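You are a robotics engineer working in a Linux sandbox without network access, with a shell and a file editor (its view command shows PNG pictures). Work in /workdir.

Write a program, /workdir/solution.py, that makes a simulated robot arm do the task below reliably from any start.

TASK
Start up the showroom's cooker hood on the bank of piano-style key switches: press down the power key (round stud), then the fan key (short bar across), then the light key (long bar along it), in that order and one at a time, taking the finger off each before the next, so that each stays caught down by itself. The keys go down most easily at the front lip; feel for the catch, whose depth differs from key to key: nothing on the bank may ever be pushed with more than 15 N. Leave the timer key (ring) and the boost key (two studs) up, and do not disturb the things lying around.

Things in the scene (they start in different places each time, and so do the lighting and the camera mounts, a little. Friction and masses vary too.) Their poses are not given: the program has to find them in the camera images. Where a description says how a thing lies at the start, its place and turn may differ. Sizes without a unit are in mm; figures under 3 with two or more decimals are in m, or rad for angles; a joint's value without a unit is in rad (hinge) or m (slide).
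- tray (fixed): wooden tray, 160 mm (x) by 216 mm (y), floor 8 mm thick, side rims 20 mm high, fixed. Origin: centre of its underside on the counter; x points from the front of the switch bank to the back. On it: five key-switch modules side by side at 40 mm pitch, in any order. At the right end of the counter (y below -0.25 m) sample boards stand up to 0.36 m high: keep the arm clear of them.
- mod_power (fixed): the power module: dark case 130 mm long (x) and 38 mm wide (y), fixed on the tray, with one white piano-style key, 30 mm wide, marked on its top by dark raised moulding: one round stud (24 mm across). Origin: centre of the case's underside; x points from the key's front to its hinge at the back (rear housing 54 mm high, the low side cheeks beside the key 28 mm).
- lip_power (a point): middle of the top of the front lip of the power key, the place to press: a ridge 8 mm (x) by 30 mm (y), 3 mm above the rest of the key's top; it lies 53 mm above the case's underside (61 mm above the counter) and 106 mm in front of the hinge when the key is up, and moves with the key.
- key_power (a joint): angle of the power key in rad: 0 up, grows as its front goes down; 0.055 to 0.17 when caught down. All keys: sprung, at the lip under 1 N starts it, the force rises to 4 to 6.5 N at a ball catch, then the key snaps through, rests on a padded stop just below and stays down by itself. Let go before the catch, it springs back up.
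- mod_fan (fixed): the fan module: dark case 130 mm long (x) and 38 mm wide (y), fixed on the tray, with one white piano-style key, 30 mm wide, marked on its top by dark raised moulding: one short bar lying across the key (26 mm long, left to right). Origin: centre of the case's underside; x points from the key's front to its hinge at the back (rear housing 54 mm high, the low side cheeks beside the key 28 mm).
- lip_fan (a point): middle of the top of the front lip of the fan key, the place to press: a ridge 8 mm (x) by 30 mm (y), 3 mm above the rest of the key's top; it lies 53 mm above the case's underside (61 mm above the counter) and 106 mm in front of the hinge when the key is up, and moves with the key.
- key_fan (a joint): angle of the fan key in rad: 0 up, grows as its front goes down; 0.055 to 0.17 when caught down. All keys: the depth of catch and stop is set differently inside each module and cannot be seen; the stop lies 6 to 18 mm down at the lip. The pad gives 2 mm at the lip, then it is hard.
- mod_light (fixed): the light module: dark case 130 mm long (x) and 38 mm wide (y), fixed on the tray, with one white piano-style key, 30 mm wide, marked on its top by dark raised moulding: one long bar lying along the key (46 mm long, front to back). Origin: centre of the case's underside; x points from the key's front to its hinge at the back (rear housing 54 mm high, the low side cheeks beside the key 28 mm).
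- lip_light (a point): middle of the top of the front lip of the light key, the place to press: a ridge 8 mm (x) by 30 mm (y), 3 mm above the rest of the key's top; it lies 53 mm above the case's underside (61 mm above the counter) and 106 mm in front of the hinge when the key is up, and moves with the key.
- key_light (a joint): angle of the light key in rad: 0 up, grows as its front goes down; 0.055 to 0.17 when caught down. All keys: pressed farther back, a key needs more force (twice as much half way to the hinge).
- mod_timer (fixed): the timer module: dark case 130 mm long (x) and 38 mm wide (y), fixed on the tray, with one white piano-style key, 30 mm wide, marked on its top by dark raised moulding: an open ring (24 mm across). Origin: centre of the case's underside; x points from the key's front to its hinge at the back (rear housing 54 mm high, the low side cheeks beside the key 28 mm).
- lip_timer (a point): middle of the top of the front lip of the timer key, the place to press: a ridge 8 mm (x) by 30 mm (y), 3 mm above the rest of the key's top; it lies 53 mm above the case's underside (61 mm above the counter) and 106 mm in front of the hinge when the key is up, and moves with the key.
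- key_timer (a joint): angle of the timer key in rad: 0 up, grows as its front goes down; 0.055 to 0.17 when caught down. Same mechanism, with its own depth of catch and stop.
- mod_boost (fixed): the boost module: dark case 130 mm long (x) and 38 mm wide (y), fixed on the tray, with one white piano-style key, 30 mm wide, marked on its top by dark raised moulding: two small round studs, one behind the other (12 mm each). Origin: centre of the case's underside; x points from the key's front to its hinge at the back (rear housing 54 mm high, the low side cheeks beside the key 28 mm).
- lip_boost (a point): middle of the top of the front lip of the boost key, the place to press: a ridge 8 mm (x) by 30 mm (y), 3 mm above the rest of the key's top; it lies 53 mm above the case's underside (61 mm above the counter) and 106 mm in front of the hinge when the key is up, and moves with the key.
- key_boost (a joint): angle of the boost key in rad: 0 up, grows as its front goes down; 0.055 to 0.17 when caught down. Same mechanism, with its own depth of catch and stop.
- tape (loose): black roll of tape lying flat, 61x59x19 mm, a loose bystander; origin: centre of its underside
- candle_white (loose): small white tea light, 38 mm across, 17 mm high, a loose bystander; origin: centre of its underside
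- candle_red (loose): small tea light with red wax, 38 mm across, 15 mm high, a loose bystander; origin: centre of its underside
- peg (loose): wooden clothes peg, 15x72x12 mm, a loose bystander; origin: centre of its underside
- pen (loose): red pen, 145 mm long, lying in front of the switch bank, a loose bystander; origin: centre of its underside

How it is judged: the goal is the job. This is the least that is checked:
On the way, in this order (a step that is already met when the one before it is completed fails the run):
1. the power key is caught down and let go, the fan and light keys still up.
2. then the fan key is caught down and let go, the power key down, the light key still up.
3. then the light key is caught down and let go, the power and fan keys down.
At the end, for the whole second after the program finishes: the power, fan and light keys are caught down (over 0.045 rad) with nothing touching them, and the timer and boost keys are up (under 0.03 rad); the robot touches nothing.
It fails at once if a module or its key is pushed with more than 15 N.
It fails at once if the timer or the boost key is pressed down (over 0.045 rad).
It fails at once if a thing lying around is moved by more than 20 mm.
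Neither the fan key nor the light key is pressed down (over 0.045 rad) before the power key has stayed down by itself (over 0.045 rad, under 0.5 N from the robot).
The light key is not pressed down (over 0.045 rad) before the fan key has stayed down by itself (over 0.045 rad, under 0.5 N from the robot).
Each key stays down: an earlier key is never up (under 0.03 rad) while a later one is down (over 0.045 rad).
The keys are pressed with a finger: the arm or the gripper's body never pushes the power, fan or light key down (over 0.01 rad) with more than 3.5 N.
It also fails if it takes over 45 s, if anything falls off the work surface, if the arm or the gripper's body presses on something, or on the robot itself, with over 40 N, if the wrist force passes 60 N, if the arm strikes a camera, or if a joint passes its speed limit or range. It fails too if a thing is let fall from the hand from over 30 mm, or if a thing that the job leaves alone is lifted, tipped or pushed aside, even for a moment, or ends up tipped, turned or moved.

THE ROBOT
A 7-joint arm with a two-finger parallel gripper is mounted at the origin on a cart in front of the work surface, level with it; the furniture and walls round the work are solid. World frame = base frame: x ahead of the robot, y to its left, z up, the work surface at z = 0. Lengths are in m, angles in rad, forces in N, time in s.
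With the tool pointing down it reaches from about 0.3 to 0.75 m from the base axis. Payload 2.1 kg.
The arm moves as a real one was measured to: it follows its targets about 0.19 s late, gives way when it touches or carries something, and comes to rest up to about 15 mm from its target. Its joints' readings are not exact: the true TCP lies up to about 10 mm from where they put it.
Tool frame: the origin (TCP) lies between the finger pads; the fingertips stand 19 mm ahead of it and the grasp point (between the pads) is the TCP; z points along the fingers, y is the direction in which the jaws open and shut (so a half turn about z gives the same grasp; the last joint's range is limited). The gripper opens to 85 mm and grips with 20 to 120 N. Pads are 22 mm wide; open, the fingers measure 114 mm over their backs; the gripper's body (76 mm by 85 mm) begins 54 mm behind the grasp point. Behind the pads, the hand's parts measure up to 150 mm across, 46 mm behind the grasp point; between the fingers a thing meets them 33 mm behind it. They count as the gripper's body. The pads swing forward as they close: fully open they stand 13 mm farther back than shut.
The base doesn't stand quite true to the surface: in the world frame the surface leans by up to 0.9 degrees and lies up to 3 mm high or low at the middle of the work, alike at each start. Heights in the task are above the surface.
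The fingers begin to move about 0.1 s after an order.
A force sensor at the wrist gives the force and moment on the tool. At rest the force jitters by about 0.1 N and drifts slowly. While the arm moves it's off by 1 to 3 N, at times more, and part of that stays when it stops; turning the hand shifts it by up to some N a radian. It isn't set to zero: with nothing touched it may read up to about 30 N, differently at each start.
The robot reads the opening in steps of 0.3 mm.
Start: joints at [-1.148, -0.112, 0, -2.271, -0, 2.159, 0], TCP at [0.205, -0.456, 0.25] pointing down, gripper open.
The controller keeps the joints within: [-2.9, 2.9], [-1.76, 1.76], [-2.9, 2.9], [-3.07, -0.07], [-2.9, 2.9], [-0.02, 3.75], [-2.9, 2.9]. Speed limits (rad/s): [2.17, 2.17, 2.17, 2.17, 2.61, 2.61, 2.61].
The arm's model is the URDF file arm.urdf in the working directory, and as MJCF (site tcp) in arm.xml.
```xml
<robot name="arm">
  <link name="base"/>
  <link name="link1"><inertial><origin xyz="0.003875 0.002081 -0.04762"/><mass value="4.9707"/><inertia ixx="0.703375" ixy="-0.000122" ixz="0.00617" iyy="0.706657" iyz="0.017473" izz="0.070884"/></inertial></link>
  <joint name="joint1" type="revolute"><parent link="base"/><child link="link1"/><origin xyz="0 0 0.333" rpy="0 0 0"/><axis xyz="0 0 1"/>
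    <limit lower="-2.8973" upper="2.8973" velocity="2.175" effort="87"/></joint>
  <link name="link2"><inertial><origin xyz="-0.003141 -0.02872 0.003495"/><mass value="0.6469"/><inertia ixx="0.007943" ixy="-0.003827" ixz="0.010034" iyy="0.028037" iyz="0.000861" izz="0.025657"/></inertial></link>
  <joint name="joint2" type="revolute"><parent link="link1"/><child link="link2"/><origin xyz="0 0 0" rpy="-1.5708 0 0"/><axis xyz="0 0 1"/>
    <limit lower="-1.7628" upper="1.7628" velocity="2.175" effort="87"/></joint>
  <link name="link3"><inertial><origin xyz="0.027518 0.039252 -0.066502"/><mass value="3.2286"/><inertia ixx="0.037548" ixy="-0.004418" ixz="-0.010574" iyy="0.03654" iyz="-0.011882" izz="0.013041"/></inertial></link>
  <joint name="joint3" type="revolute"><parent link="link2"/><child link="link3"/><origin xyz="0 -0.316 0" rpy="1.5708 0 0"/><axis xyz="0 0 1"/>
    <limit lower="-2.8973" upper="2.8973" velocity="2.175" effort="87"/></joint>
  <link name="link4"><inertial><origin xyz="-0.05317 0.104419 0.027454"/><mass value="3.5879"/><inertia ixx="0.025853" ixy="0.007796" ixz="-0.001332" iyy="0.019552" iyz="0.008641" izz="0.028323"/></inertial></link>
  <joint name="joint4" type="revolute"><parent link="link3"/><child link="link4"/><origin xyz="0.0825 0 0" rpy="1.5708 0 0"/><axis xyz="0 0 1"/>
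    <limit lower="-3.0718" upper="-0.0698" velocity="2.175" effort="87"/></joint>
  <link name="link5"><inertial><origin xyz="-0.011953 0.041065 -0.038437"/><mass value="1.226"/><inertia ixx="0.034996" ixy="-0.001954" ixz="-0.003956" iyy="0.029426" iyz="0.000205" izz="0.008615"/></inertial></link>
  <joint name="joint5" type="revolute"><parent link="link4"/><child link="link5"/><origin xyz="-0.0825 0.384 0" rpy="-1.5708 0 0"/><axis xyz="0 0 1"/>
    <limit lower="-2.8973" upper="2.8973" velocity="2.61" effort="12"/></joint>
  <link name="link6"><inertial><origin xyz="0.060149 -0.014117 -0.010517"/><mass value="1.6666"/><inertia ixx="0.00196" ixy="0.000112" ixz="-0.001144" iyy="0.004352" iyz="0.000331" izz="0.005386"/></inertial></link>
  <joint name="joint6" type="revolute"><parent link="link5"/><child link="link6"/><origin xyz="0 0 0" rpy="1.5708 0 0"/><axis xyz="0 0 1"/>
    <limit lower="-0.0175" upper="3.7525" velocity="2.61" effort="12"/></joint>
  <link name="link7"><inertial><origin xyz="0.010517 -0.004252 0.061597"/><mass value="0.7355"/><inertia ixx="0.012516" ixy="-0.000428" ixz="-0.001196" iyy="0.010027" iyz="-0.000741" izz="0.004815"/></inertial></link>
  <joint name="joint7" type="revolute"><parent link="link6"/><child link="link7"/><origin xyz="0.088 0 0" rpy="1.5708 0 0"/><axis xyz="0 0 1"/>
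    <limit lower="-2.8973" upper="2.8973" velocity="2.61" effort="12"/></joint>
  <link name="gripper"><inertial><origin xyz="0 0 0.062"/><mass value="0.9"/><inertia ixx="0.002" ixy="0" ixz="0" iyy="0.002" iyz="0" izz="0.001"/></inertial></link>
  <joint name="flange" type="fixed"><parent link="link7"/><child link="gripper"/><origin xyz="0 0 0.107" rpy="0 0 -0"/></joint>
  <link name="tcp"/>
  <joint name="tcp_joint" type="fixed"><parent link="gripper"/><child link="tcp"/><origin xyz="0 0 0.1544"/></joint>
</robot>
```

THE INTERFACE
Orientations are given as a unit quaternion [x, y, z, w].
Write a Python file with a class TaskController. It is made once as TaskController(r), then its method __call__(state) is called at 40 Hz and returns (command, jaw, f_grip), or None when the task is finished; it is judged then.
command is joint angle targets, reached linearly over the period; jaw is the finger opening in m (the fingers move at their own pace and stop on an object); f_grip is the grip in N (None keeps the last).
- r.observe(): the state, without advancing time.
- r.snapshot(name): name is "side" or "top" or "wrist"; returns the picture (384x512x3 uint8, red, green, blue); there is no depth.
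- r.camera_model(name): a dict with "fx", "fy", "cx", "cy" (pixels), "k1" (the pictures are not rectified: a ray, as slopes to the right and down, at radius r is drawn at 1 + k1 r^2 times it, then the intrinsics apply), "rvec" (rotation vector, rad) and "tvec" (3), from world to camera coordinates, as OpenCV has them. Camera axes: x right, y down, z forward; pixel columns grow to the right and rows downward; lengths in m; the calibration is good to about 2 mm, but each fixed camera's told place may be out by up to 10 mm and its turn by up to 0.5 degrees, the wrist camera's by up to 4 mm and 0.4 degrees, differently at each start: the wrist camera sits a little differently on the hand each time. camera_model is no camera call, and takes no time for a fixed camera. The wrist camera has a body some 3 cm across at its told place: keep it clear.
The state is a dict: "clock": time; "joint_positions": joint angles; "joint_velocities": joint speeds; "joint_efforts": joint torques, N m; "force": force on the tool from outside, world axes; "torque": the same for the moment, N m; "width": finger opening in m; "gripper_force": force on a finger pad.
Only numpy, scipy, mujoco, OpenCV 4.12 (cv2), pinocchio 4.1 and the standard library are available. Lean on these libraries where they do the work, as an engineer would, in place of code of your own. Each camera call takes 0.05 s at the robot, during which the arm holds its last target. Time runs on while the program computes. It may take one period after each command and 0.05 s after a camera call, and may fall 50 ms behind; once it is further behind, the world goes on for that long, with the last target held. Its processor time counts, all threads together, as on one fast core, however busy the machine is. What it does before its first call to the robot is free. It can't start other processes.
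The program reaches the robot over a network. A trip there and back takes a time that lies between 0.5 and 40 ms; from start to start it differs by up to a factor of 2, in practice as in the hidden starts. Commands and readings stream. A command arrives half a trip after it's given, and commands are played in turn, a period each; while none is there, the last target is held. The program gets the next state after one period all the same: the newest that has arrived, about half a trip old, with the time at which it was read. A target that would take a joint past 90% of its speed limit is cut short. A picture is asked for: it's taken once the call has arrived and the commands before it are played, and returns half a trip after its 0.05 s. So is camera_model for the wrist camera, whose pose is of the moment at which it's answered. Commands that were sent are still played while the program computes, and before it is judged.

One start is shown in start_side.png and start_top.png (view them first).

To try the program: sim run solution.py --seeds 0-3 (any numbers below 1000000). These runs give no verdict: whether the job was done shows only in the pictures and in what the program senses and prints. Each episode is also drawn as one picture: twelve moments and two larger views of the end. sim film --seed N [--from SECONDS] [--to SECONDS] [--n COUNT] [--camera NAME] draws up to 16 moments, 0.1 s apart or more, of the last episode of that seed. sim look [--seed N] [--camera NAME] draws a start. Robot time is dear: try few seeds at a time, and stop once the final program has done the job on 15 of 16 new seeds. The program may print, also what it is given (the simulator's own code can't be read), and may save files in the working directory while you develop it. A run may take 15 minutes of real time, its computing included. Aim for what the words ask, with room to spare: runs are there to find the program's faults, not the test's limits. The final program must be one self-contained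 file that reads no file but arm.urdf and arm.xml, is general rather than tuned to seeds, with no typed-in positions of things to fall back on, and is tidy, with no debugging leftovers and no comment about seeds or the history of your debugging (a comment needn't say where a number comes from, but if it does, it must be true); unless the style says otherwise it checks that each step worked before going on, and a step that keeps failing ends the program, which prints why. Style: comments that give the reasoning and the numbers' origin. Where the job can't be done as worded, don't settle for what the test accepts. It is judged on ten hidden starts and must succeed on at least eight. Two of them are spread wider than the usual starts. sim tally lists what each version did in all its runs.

```bash
cd /workdir; ls -la; cat arm.xml; sim --help
```

View /workdir/start_side.png

View /workdir/start_top.png

```text
total 560
drwxr-xr-x  3 agent agent   4096 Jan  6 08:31 .
drwxr-xr-x 23 root  root    4096 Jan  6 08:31 ..
-rw-r--r--  1 agent agent   3563 Jan  1  1970 arm.urdf
-rw-r--r--  1 agent agent   2533 Jan  1  1970 arm.xml
drwxr-xr-x  2 agent agent   4096 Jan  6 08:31 pics
-rw-r--r--  1 agent agent 294860 Jan  1  1970 start_side.png
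-rw-r--r--  1 agent agent 254428 Jan  1  1970 start_top.png
<mujoco model="arm">
  <compiler angle="radian" eulerseq="XYZ"/>
  <worldbody>
    <body name="link1" pos="0 0 0.333" euler="0 0 0">
      <joint name="joint1" axis="0 0 1" range="-2.8973 2.8973" armature="0.186"/>
      <inertial pos="0.003875 0.002081 -0.04762" mass="4.9707" fullinertia="0.703375 0.706657 0.070884 -0.000122 0.00617 0.017473"/>
      <body name="link2" pos="0 0 0" euler="-1.5708 0 0">
        <joint name="joint2" axis="0 0 1" range="-1.7628 1.7628" armature="0.12"/>
        <inertial pos="-0.003141 -0.02872 0.003495" mass="0.6469" fullinertia="0.007943 0.028037 0.025657 -0.003827 0.010034 0.000861"/>
        <body name="link3" pos="0 -0.316 0" euler="1.5708 0 0">
          <joint name="joint3" axis="0 0 1" range="-2.8973 2.8973" armature="0.113"/>
          <inertial pos="0.027518 0.039252 -0.066502" mass="3.2286" fullinertia="0.037548 0.03654 0.013041 -0.004418 -0.010574 -0.011882"/>
          <body name="link4" pos="0.0825 0 0" euler="1.5708 0 0">
            <joint name="joint4" axis="0 0 1" range="-3.0718 -0.0698" armature="0.0824"/>
            <inertial pos="-0.05317 0.104419 0.027454" mass="3.5879" fullinertia="0.025853 0.019552 0.028323 0.007796 -0.001332 0.008641"/>
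            <body name="link5" pos="-0.0825 0.384 0" euler="-1.5708 0 0">
              <joint name="joint5" axis="0 0 1" range="-2.8973 2.8973" armature="0.0737"/>
              <inertial pos="-0.011953 0.041065 -0.038437" mass="1.226" fullinertia="0.034996 0.029426 0.008615 -0.001954 -0.003956 0.000205"/>
              <body name="link6" pos="0 0 0" euler="1.5708 0 0">
                <joint name="joint6" axis="0 0 1" range="-0.0175 3.7525" armature="0.0347"/>
                <inertial pos="0.060149 -0.014117 -0.010517" mass="1.6666" fullinertia="0.00196 0.004352 0.005386 0.000112 -0.001144 0.000331"/>
                <body name="link7" pos="0.088 0 0" euler="1.5708 0 0">
                  <joint name="joint7" axis="0 0 1" range="-2.8973 2.8973" armature="0.0344"/>
                  <inertial pos="0.010517 -0.004252 0.061597" mass="0.7355" fullinertia="0.012516 0.010027 0.004815 -0.000428 -0.001196 -0.000741"/>
                  <body name="gripper" pos="0 0 0.107" euler="0 0 -0">
                    <inertial pos="0 0 0.062" mass="0.9" diaginertia="0.002 0.002 0.001"/>
                    <site name="tcp" pos="0 0 0.1544"/>
                  </body>
                </body>
              </body>
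            </body>
          </body>
        </body>
      </body>
    </body>
  </worldbody>
</mujoco>usage: sim [-h] {run,look,film,tally} ...

positional arguments:
  {run,look,film,tally}

options:
  -h, --help            show this help message and exit
```

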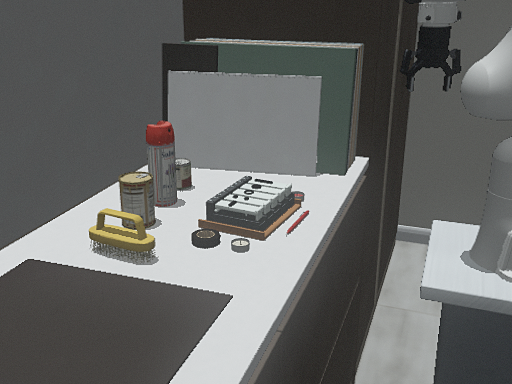

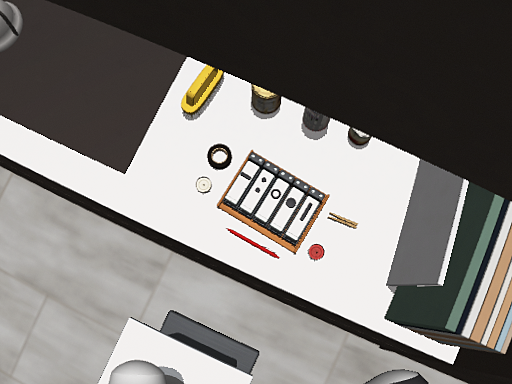

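```bash
cd /workdir; sim run --help; sim look --help; sim film --help; sim tally; ls pics; nproc; python -V; python -c "import matplotlib" 
```

```bash
cd /workdir; for s in 1 2 3; do sim look --seed $s; done; sim look --seed 1 --camera wrist; ls pics
```

```text
usage: sim run [-h] [--seeds SEEDS] [--film] program

positional arguments:
  program

options:
  -h, --help     show this help message and exit
  --seeds SEEDS
  --film
usage: sim look [-h] [--seed SEED] [--camera CAMERA]

options:
  -h, --help       show this help message and exit
  --seed SEED
  --camera CAMERA
usage: sim film [-h] [--seed SEED] [--from START] [--to STOP] [--n N]
                [--camera CAMERA]

options:
  -h, --help       show this help message and exit
  --seed SEED
  --from START
  --to STOP
  --n N
  --camera CAMERA
no runs yet
4
Python 3.13.15
Traceback (most recent call last):
  File "<string>", line 1, in <module>
    import matplotlib
ModuleNotFoundError: No module named 'matplotlib'
```

```text
picture: /workdir/pics/look_1.png
picture: /workdir/pics/look_2.png
picture: /workdir/pics/look_3.png
picture: /workdir/pics/look_4.png
look_1.png
look_2.png
look_3.png
look_4.png
```

View /workdir/pics/look_1.png

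View /workdir/pics/look_2.png

View /workdir/pics/look_4.png

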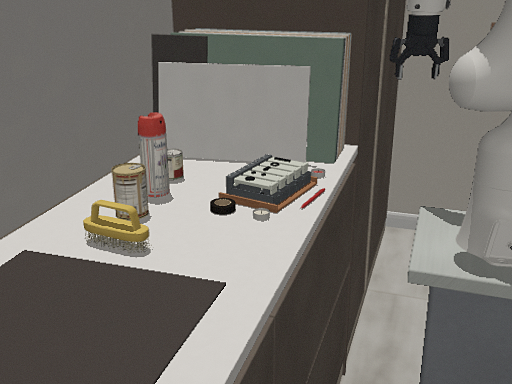

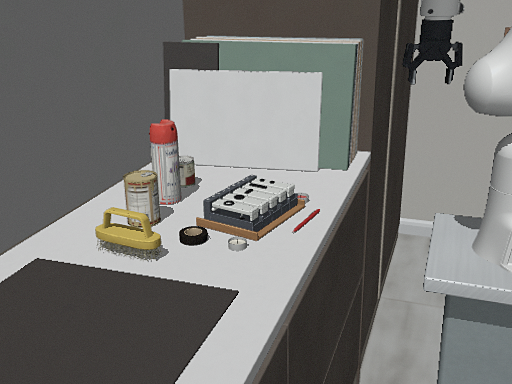

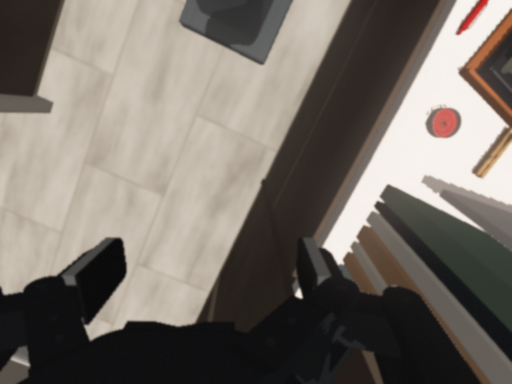

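```bash
cd /workdir; mkdir -p dev; cat > dev/probe0.py <<'E'
import numpy as np, cv2, pickle, time, os
class TaskController:
    def __init__(s,r):
        s.r=r; d={}
        d['state']=r.observe()
        for c in ('top','side','wrist'):
            d[c]=r.snapshot(c); d[c+'_m']=r.camera_model(c); print(c,d[c+'_m'], r.observe()['clock'])
        print(d['state'])
        pickle.dump(d,open('/workdir/dev/p0_%d.pkl'%time.time_ns(),'wb'))
    def __call__(s,st): return None
E
sim run dev/probe0.py --seeds 0-3; ls dev pics
```

```text
seed 0: ran (1.46 s)
  peaks (forces smoothed over 0.04 s; joint_speed as a share of its limit): {'wrist_N': 0.05, 'joint_speed': 0.0}
  printed:
    top {'fx': 589.8043824873222, 'fy': 589.8043824873222, 'cx': 255.00072895052583, 'cy': 190.61398444647554, 'k1': -0.2511082931793531, 'rvec': array([ 2.08724731, -2.10480909,  0.08761972]), 'tvec': array([0.03969704, 0.54962198, 1.28674594])} 0.05
    side {'fx': 597.9573822609386, 'fy': 597.9573822609386, 'cx': 245.60262321289372, 'cy': 188.36834970205453, 'k1': 0.09540835283411118, 'rvec': array([ 0.41838066, -2.39459113,  1.66226353]), 'tvec': array([0.496235  , 0.11515406, 1.19371117])} 0.1083
    wrist {'fx': 287.79317497040427, 'fy': 287.79317497040427, 'cx': 252.9334800478549, 'cy': 190.402900360699, 'k1': -0.043913989232227564, 'rvec': array([-2.81960893, -0.60490898, -0.08079391]), 'tvec': array([-0.02049043, -0.51580557,  0.24748641])} 0.1583
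    {'clock': 0.0, 'joint_positions': array([-1.14800321e+00, -1.09160957e-01,  6.08657510e-06, -2.27070062e+00,
           -2.24261912e-07,  2.15929162e+00,  5.85996310e-06]), 'joint_velocities': array([-6.84527141e-04,  2.04826687e-04, -6.85944894e-04,  2.07361689e-04,
            4.98314663e-04,  1.10581152e-03, -7.92616655e-05]), 'joint_efforts': array([  0.2463345 , -26.4639139 ,   0.24310538,  22.62829572,
             0.57847187,   2.49378284,   0.07097572]), 'force': array([  5.25125631,  10.11372117, -16.94180967]), 'torque': array([ 0.30287891, -0.01848058,  0.0803929 ]), 'gripper_force': 0.0, 'width': 0.085272}
seed 1: ran (1.46 s)
  peaks (forces smoothed over 0.04 s; joint_speed as a share of its limit): {'wrist_N': 0.05, 'joint_speed': 0.0}
  printed:
    top {'fx': 589.8043824873222, 'fy': 589.8043824873222, 'cx': 255.00072895052583, 'cy': 190.61398444647554, 'k1': -0.2511082931793531, 'rvec': array([ 2.08184907, -2.13693609,  0.06209841]), 'tvec': array([0.03663697, 0.5110066 , 1.29396251])} 0.05
    side {'fx': 597.9573822609386, 'fy': 597.9573822609386, 'cx': 245.60262321289372, 'cy': 188.36834970205453, 'k1': 0.09540835283411118, 'rvec': array([ 0.40553856, -2.4255143 ,  1.65263555]), 'tvec': array([0.49110911, 0.11495342, 1.21246687])} 0.1083
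    wrist {'fx': 287.79317497040427, 'fy': 287.79317497040427, 'cx': 252.9334800478549, 'cy': 190.402900360699, 'k1': -0.043913989232227564, 'rvec': array([-2.81960893, -0.60490898, -0.08079391]), 'tvec': array([-0.02049068, -0.51580397,  0.24748007])} 0.1583
    {'clock': 0.0, 'joint_positions': array([-1.14799938e+00, -1.09157450e-01,  7.49670214e-07, -2.27070443e+00,
            8.56780746e-07,  2.15930174e+00, -1.70411733e-06]), 'joint_velocities': array([-0.00058542,  0.00045652,  0.0006071 ,  0.00079367,  0.00058339,
            0.00059137,  0.00011491]), 'joint_efforts': array([  0.25358328, -26.40997607,   0.26903526,  22.69250268,
             0.62651902,   2.51449875,   0.0701312 ]), 'force': array([ 1.51184888, -9.62687074, -4.36827448]), 'torque': array([ 0.02325149, -0.00795396,  0.00433295]), 'gripper_force': 0.0, 'width': 0.085272}
seed 2: ran (1.46 s)
  peaks (forces smoothed over 0.04 s; joint_speed as a share of its limit): {'wrist_N': 0.05, 'joint_speed': 0.0}
  printed:
    top {'fx': 589.8043824873222, 'fy': 589.8043824873222, 'cx': 255.00072895052583, 'cy': 190.61398444647554, 'k1': -0.2511082931793531, 'rvec': array([ 2.05483218, -2.13474594,  0.07611769]), 'tvec': array([0.04484232, 0.53417735, 1.31772271])} 0.05
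    side {'fx': 597.9573822609386, 'fy': 597.9573822609386, 'cx': 245.60262321289372, 'cy': 188.36834970205453, 'k1': 0.09540835283411118, 'rvec': array([ 0.4101942 , -2.39645398,  1.63928572]), 'tvec': array([0.53132616, 0.11533348, 1.19144677])} 0.1083
    wrist {'fx': 287.79317497040427, 'fy': 287.79317497040427, 'cx': 252.9334800478549, 'cy': 190.402900360699, 'k1': -0.043913989232227564, 'rvec': array([-2.81960893, -0.60490898, -0.08079391]), 'tvec': array([-0.02048977, -0.51579406,  0.2474743 ])} 0.1583
    {'clock': 0.0, 'joint_positions': array([-1.14799423e+00, -1.09157319e-01,  3.21095568e-06, -2.27070098e+00,
           -3.30675780e-06,  2.15930481e+00,  8.46259954e-07]), 'joint_velocities': array([ 4.15696747e-04,  7.26933195e-04,  2.81504838e-04, -2.86732090e-04,
            4.99724006e-04,  2.45554269e-04, -9.45930217e-05]), 'joint_efforts': array([ 2.45361440e-01, -2.64594849e+01,  1.88420895e-01,  2.26277074e+01,
            5.93248720e-01,  2.49744352e+00,  1.26334154e-02]), 'force': array([ -0.39243684,  -3.68063376, -14.53505522]), 'torque': array([ 0.10676255, -0.20748933,  0.04796314]), 'gripper_force': 0.0, 'width': 0.085272}
seed 3: ran (1.46 s)
  peaks (forces smoothed over 0.04 s; joint_speed as a share of its limit): {'wrist_N': 0.05, 'joint_speed': 0.0}
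  printed:
    top {'fx': 589.8043824873222, 'fy': 589.8043824873222, 'cx': 255.00072895052583, 'cy': 190.61398444647554, 'k1': -0.2511082931793531, 'rvec': array([ 2.08311096, -2.12514758,  0.0654615 ]), 'tvec': array([0.03170688, 0.52892315, 1.31741856])} 0.05
    side {'fx': 597.9573822609386, 'fy': 597.9573822609386, 'cx': 245.60262321289372, 'cy': 188.36834970205453, 'k1': 0.09540835283411118, 'rvec': array([ 0.48974944, -2.40370521,  1.65948871]), 'tvec': array([0.50673613, 0.13964788, 1.19551882])} 0.1083
    wrist {'fx': 287.79317497040427, 'fy': 287.79317497040427, 'cx': 252.9334800478549, 'cy': 190.402900360699, 'k1': -0.043913989232227564, 'rvec': array([-2.81960893, -0.60490898, -0.08079391]), 'tvec': array([-0.02049018, -0.51580187,  0.24748329])} 0.1583
    {'clock': 0.0, 'joint_positions': array([-1.14799794e+00, -1.09158008e-01, -6.11295445e-07, -2.27070142e+00,
            6.00733655e-06,  2.15929972e+00,  2.05297973e-06]), 'joint_velocities': array([ 6.19258043e-05,  8.60693254e-04, -2.58400045e-04, -1.28932876e-04,
            1.71372354e-04, -3.35448095e-04, -1.82975534e-04]), 'joint_efforts': array([  0.30012241, -26.43645156,   0.21658125,  22.5784485 ,
             0.59184643,   2.5287504 ,   0.08138825]), 'force': array([ 4.76922235, -0.0195262 ,  0.4447022 ]), 'torque': array([-0.00670571, -0.06679349,  0.03060352]), 'gripper_force': 0.0, 'width': 0.085272}
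4 run
dev:
p0_1799224378542869199.pkl
p0_1799224378763815142.pkl
p0_1799224378856786953.pkl
p0_1799224380461025557.pkl
probe0.py

pics:
look_1.png
look_2.png
look_3.png
look_4.png
```

```bash
cd /workdir; cat > dev/a0.py <<'E'
import numpy as np, cv2, pickle, glob, mujoco
np.set_printoptions(precision=4,suppress=True)
m=mujoco.MjModel.from_xml_path('arm.xml'); dd=mujoco.MjData(m)
outs=[]
for f in sorted(glob.glob('dev/p0_*.pkl')):
    d=pickle.load(open(f,'rb'))
    dd.qpos[:]=d['state']['joint_positions']; mujoco.mj_kinematics(m,dd)
    p=dd.site_xpos[0];R=dd.site_xmat[0].reshape(3,3)
    for c in ('top','side','wrist'):
        k=d[c+'_m'];Rc=cv2.Rodrigues(k['rvec'])[0];pc=-Rc.T@k['tvec']
        print(c,pc,Rc[2])
    print(p,R,'\ncam in tool',R.T@(pc-p),'\n',R.T@Rc.T)
    k=d['top_m'];K=np.array([[k['fx'],0,k['cx']],[0,k['fy'],k['cy']],[0,0,1]])
    xs=np.arange(.85,.25,-.001);ys=np.arange(.35,-.35,-.001)
    X,Y=np.meshgrid(xs,ys,indexing='ij')
    uv=cv2.projectPoints(np.stack([X,Y,0*X+.058],-1).reshape(-1,3),k['rvec'],k['tvec'],K,np.array([k['k1'],0,0,0]))[0].reshape(*X.shape,2).astype('f4')
    outs.append(cv2.remap(d['top'],uv,None,cv2.INTER_CUBIC)[...,::-1])
cv2.imwrite('dev/o.png',np.vstack([np.hstack(outs[:2]),np.hstack(outs[2:])]))
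E
python dev/a0.py
```

View /workdir/dev/o.png

```text
top [ 0.3287 -0.0926  1.3783] [ 0.1479  0.0838 -0.9855]
side [0.1009 1.1838 0.5422] [ 0.329  -0.8726 -0.361 ]
wrist [ 0.1965 -0.3873  0.373 ] [ 0.1071 -0.2366 -0.9657]
[ 0.2051 -0.4559  0.2491] [[ 0.4103 -0.9119 -0.0009]
 [-0.9119 -0.4103  0.0021]
 [-0.0022 -0.     -1.    ]] 
cam in tool [-0.0663 -0.0202 -0.1237] 
 [[ 0.      0.9651  0.2619]
 [-1.      0.0002 -0.0006]
 [-0.0006 -0.2619  0.9651]]
top [ 0.3238 -0.083   1.351 ] [ 0.1412  0.0798 -0.9868]
side [0.1191 1.1871 0.5487] [ 0.297  -0.8816 -0.3668]
wrist [ 0.1965 -0.3873  0.373 ] [ 0.1071 -0.2366 -0.9657]
[ 0.2051 -0.4559  0.2491] [[ 0.4103 -0.9119 -0.0009]
 [-0.9119 -0.4103  0.0021]
 [-0.0022 -0.     -1.    ]] 
cam in tool [-0.0663 -0.0202 -0.1237] 
 [[ 0.0001  0.9651  0.2619]
 [-1.      0.0002 -0.0006]
 [-0.0006 -0.2619  0.9651]]
top [ 0.314  -0.0924  1.3844] [ 0.1626  0.0858 -0.983 ]
side [0.1253 1.1845 0.5445] [ 0.3245 -0.8747 -0.3599]
wrist [ 0.1965 -0.3873  0.3729] [ 0.1071 -0.2366 -0.9657]
[ 0.2051 -0.4559  0.2491] [[ 0.4103 -0.9119 -0.0009]
 [-0.9119 -0.4103  0.002 ]
 [-0.0022 -0.     -1.    ]] 
cam in tool [-0.0663 -0.0202 -0.1236] 
 [[ 0.0001  0.9651  0.2619]
 [-1.      0.0002 -0.0006]
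 [-0.0006 -0.2619  0.9651]]
top [ 0.329  -0.0738  1.3585] [ 0.1656  0.0816 -0.9828]
side [0.1011 1.1825 0.5253] [ 0.3178 -0.8814 -0.3496]
wrist [ 0.1965 -0.3873  0.373 ] [ 0.1071 -0.2366 -0.9657]
[ 0.2051 -0.4558  0.2491] [[ 0.4103 -0.9119 -0.0009]
 [-0.9119 -0.4103  0.0021]
 [-0.0022 -0.     -1.    ]] 
cam in tool [-0.0663 -0.0202 -0.1237] 
 [[ 0.      0.9651  0.2619]
 [-1.      0.0002 -0.0006]
 [-0.0006 -0.2619  0.9651]]
```

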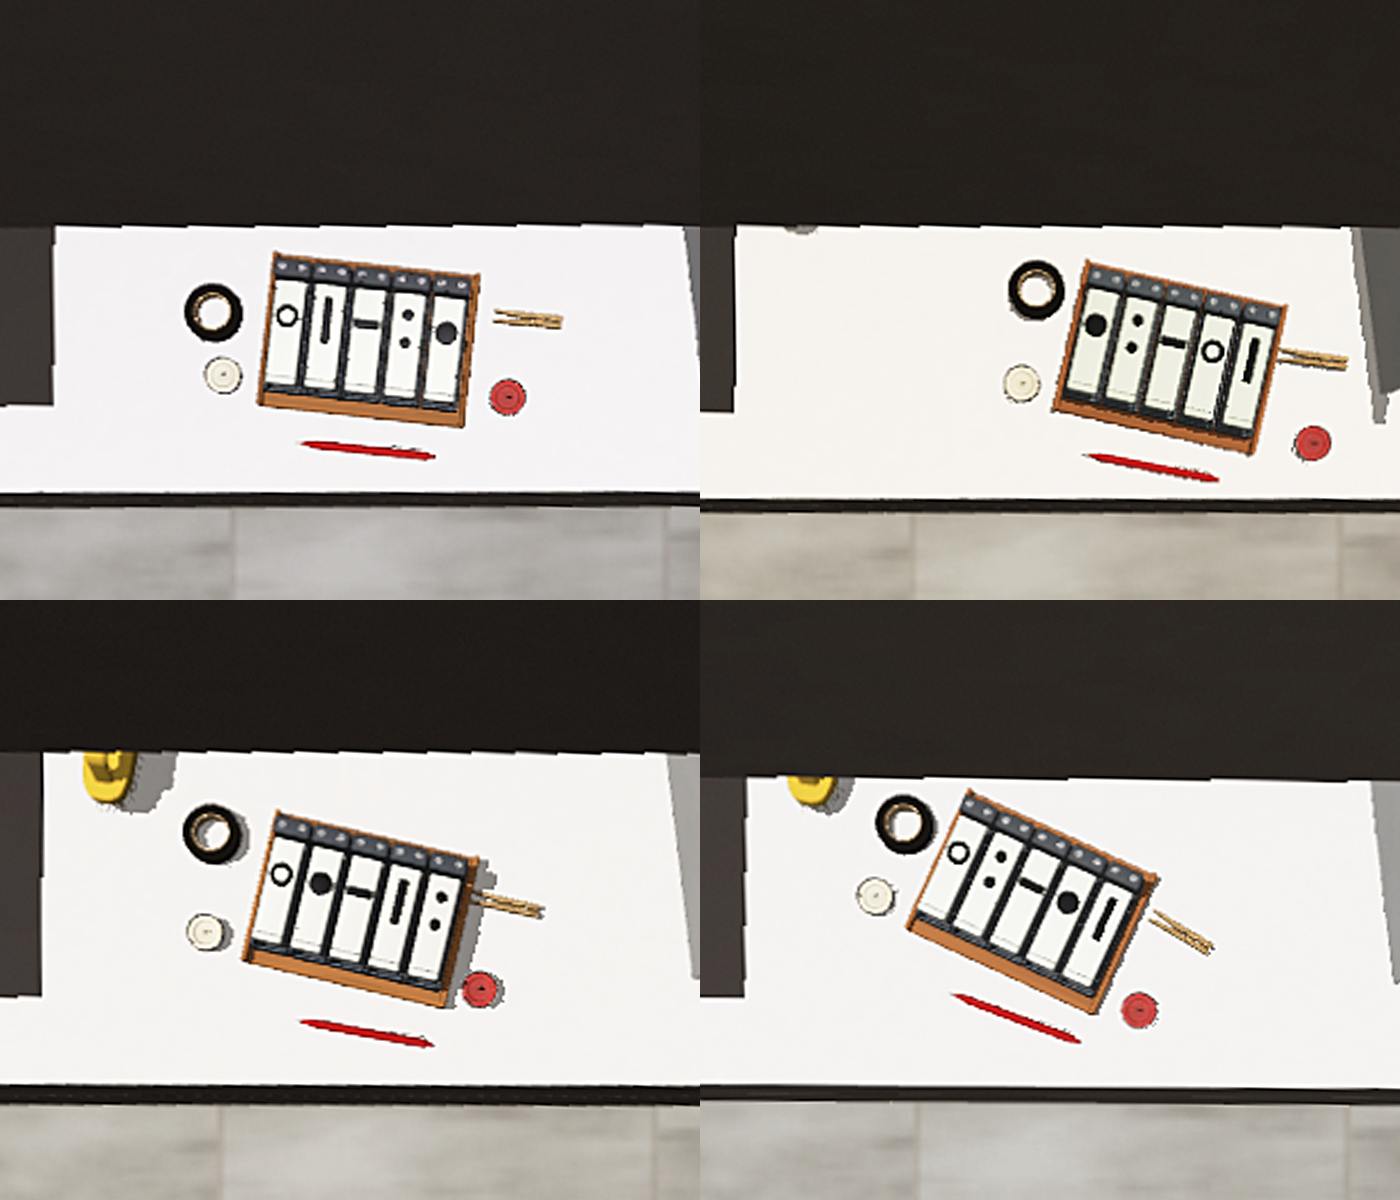

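```bash
cd /workdir; python - <<'E'
import numpy as np, cv2, pickle, glob
o=[]
for f in sorted(glob.glob('dev/p0_*.pkl')):
    d=pickle.load(open(f,'rb'))
    o.append(np.hstack([d[c] for c in ('top','side','wrist')])[...,::-1])
cv2.imwrite('dev/o.png',np.vstack(o))
E
```

View /workdir/dev/o.png

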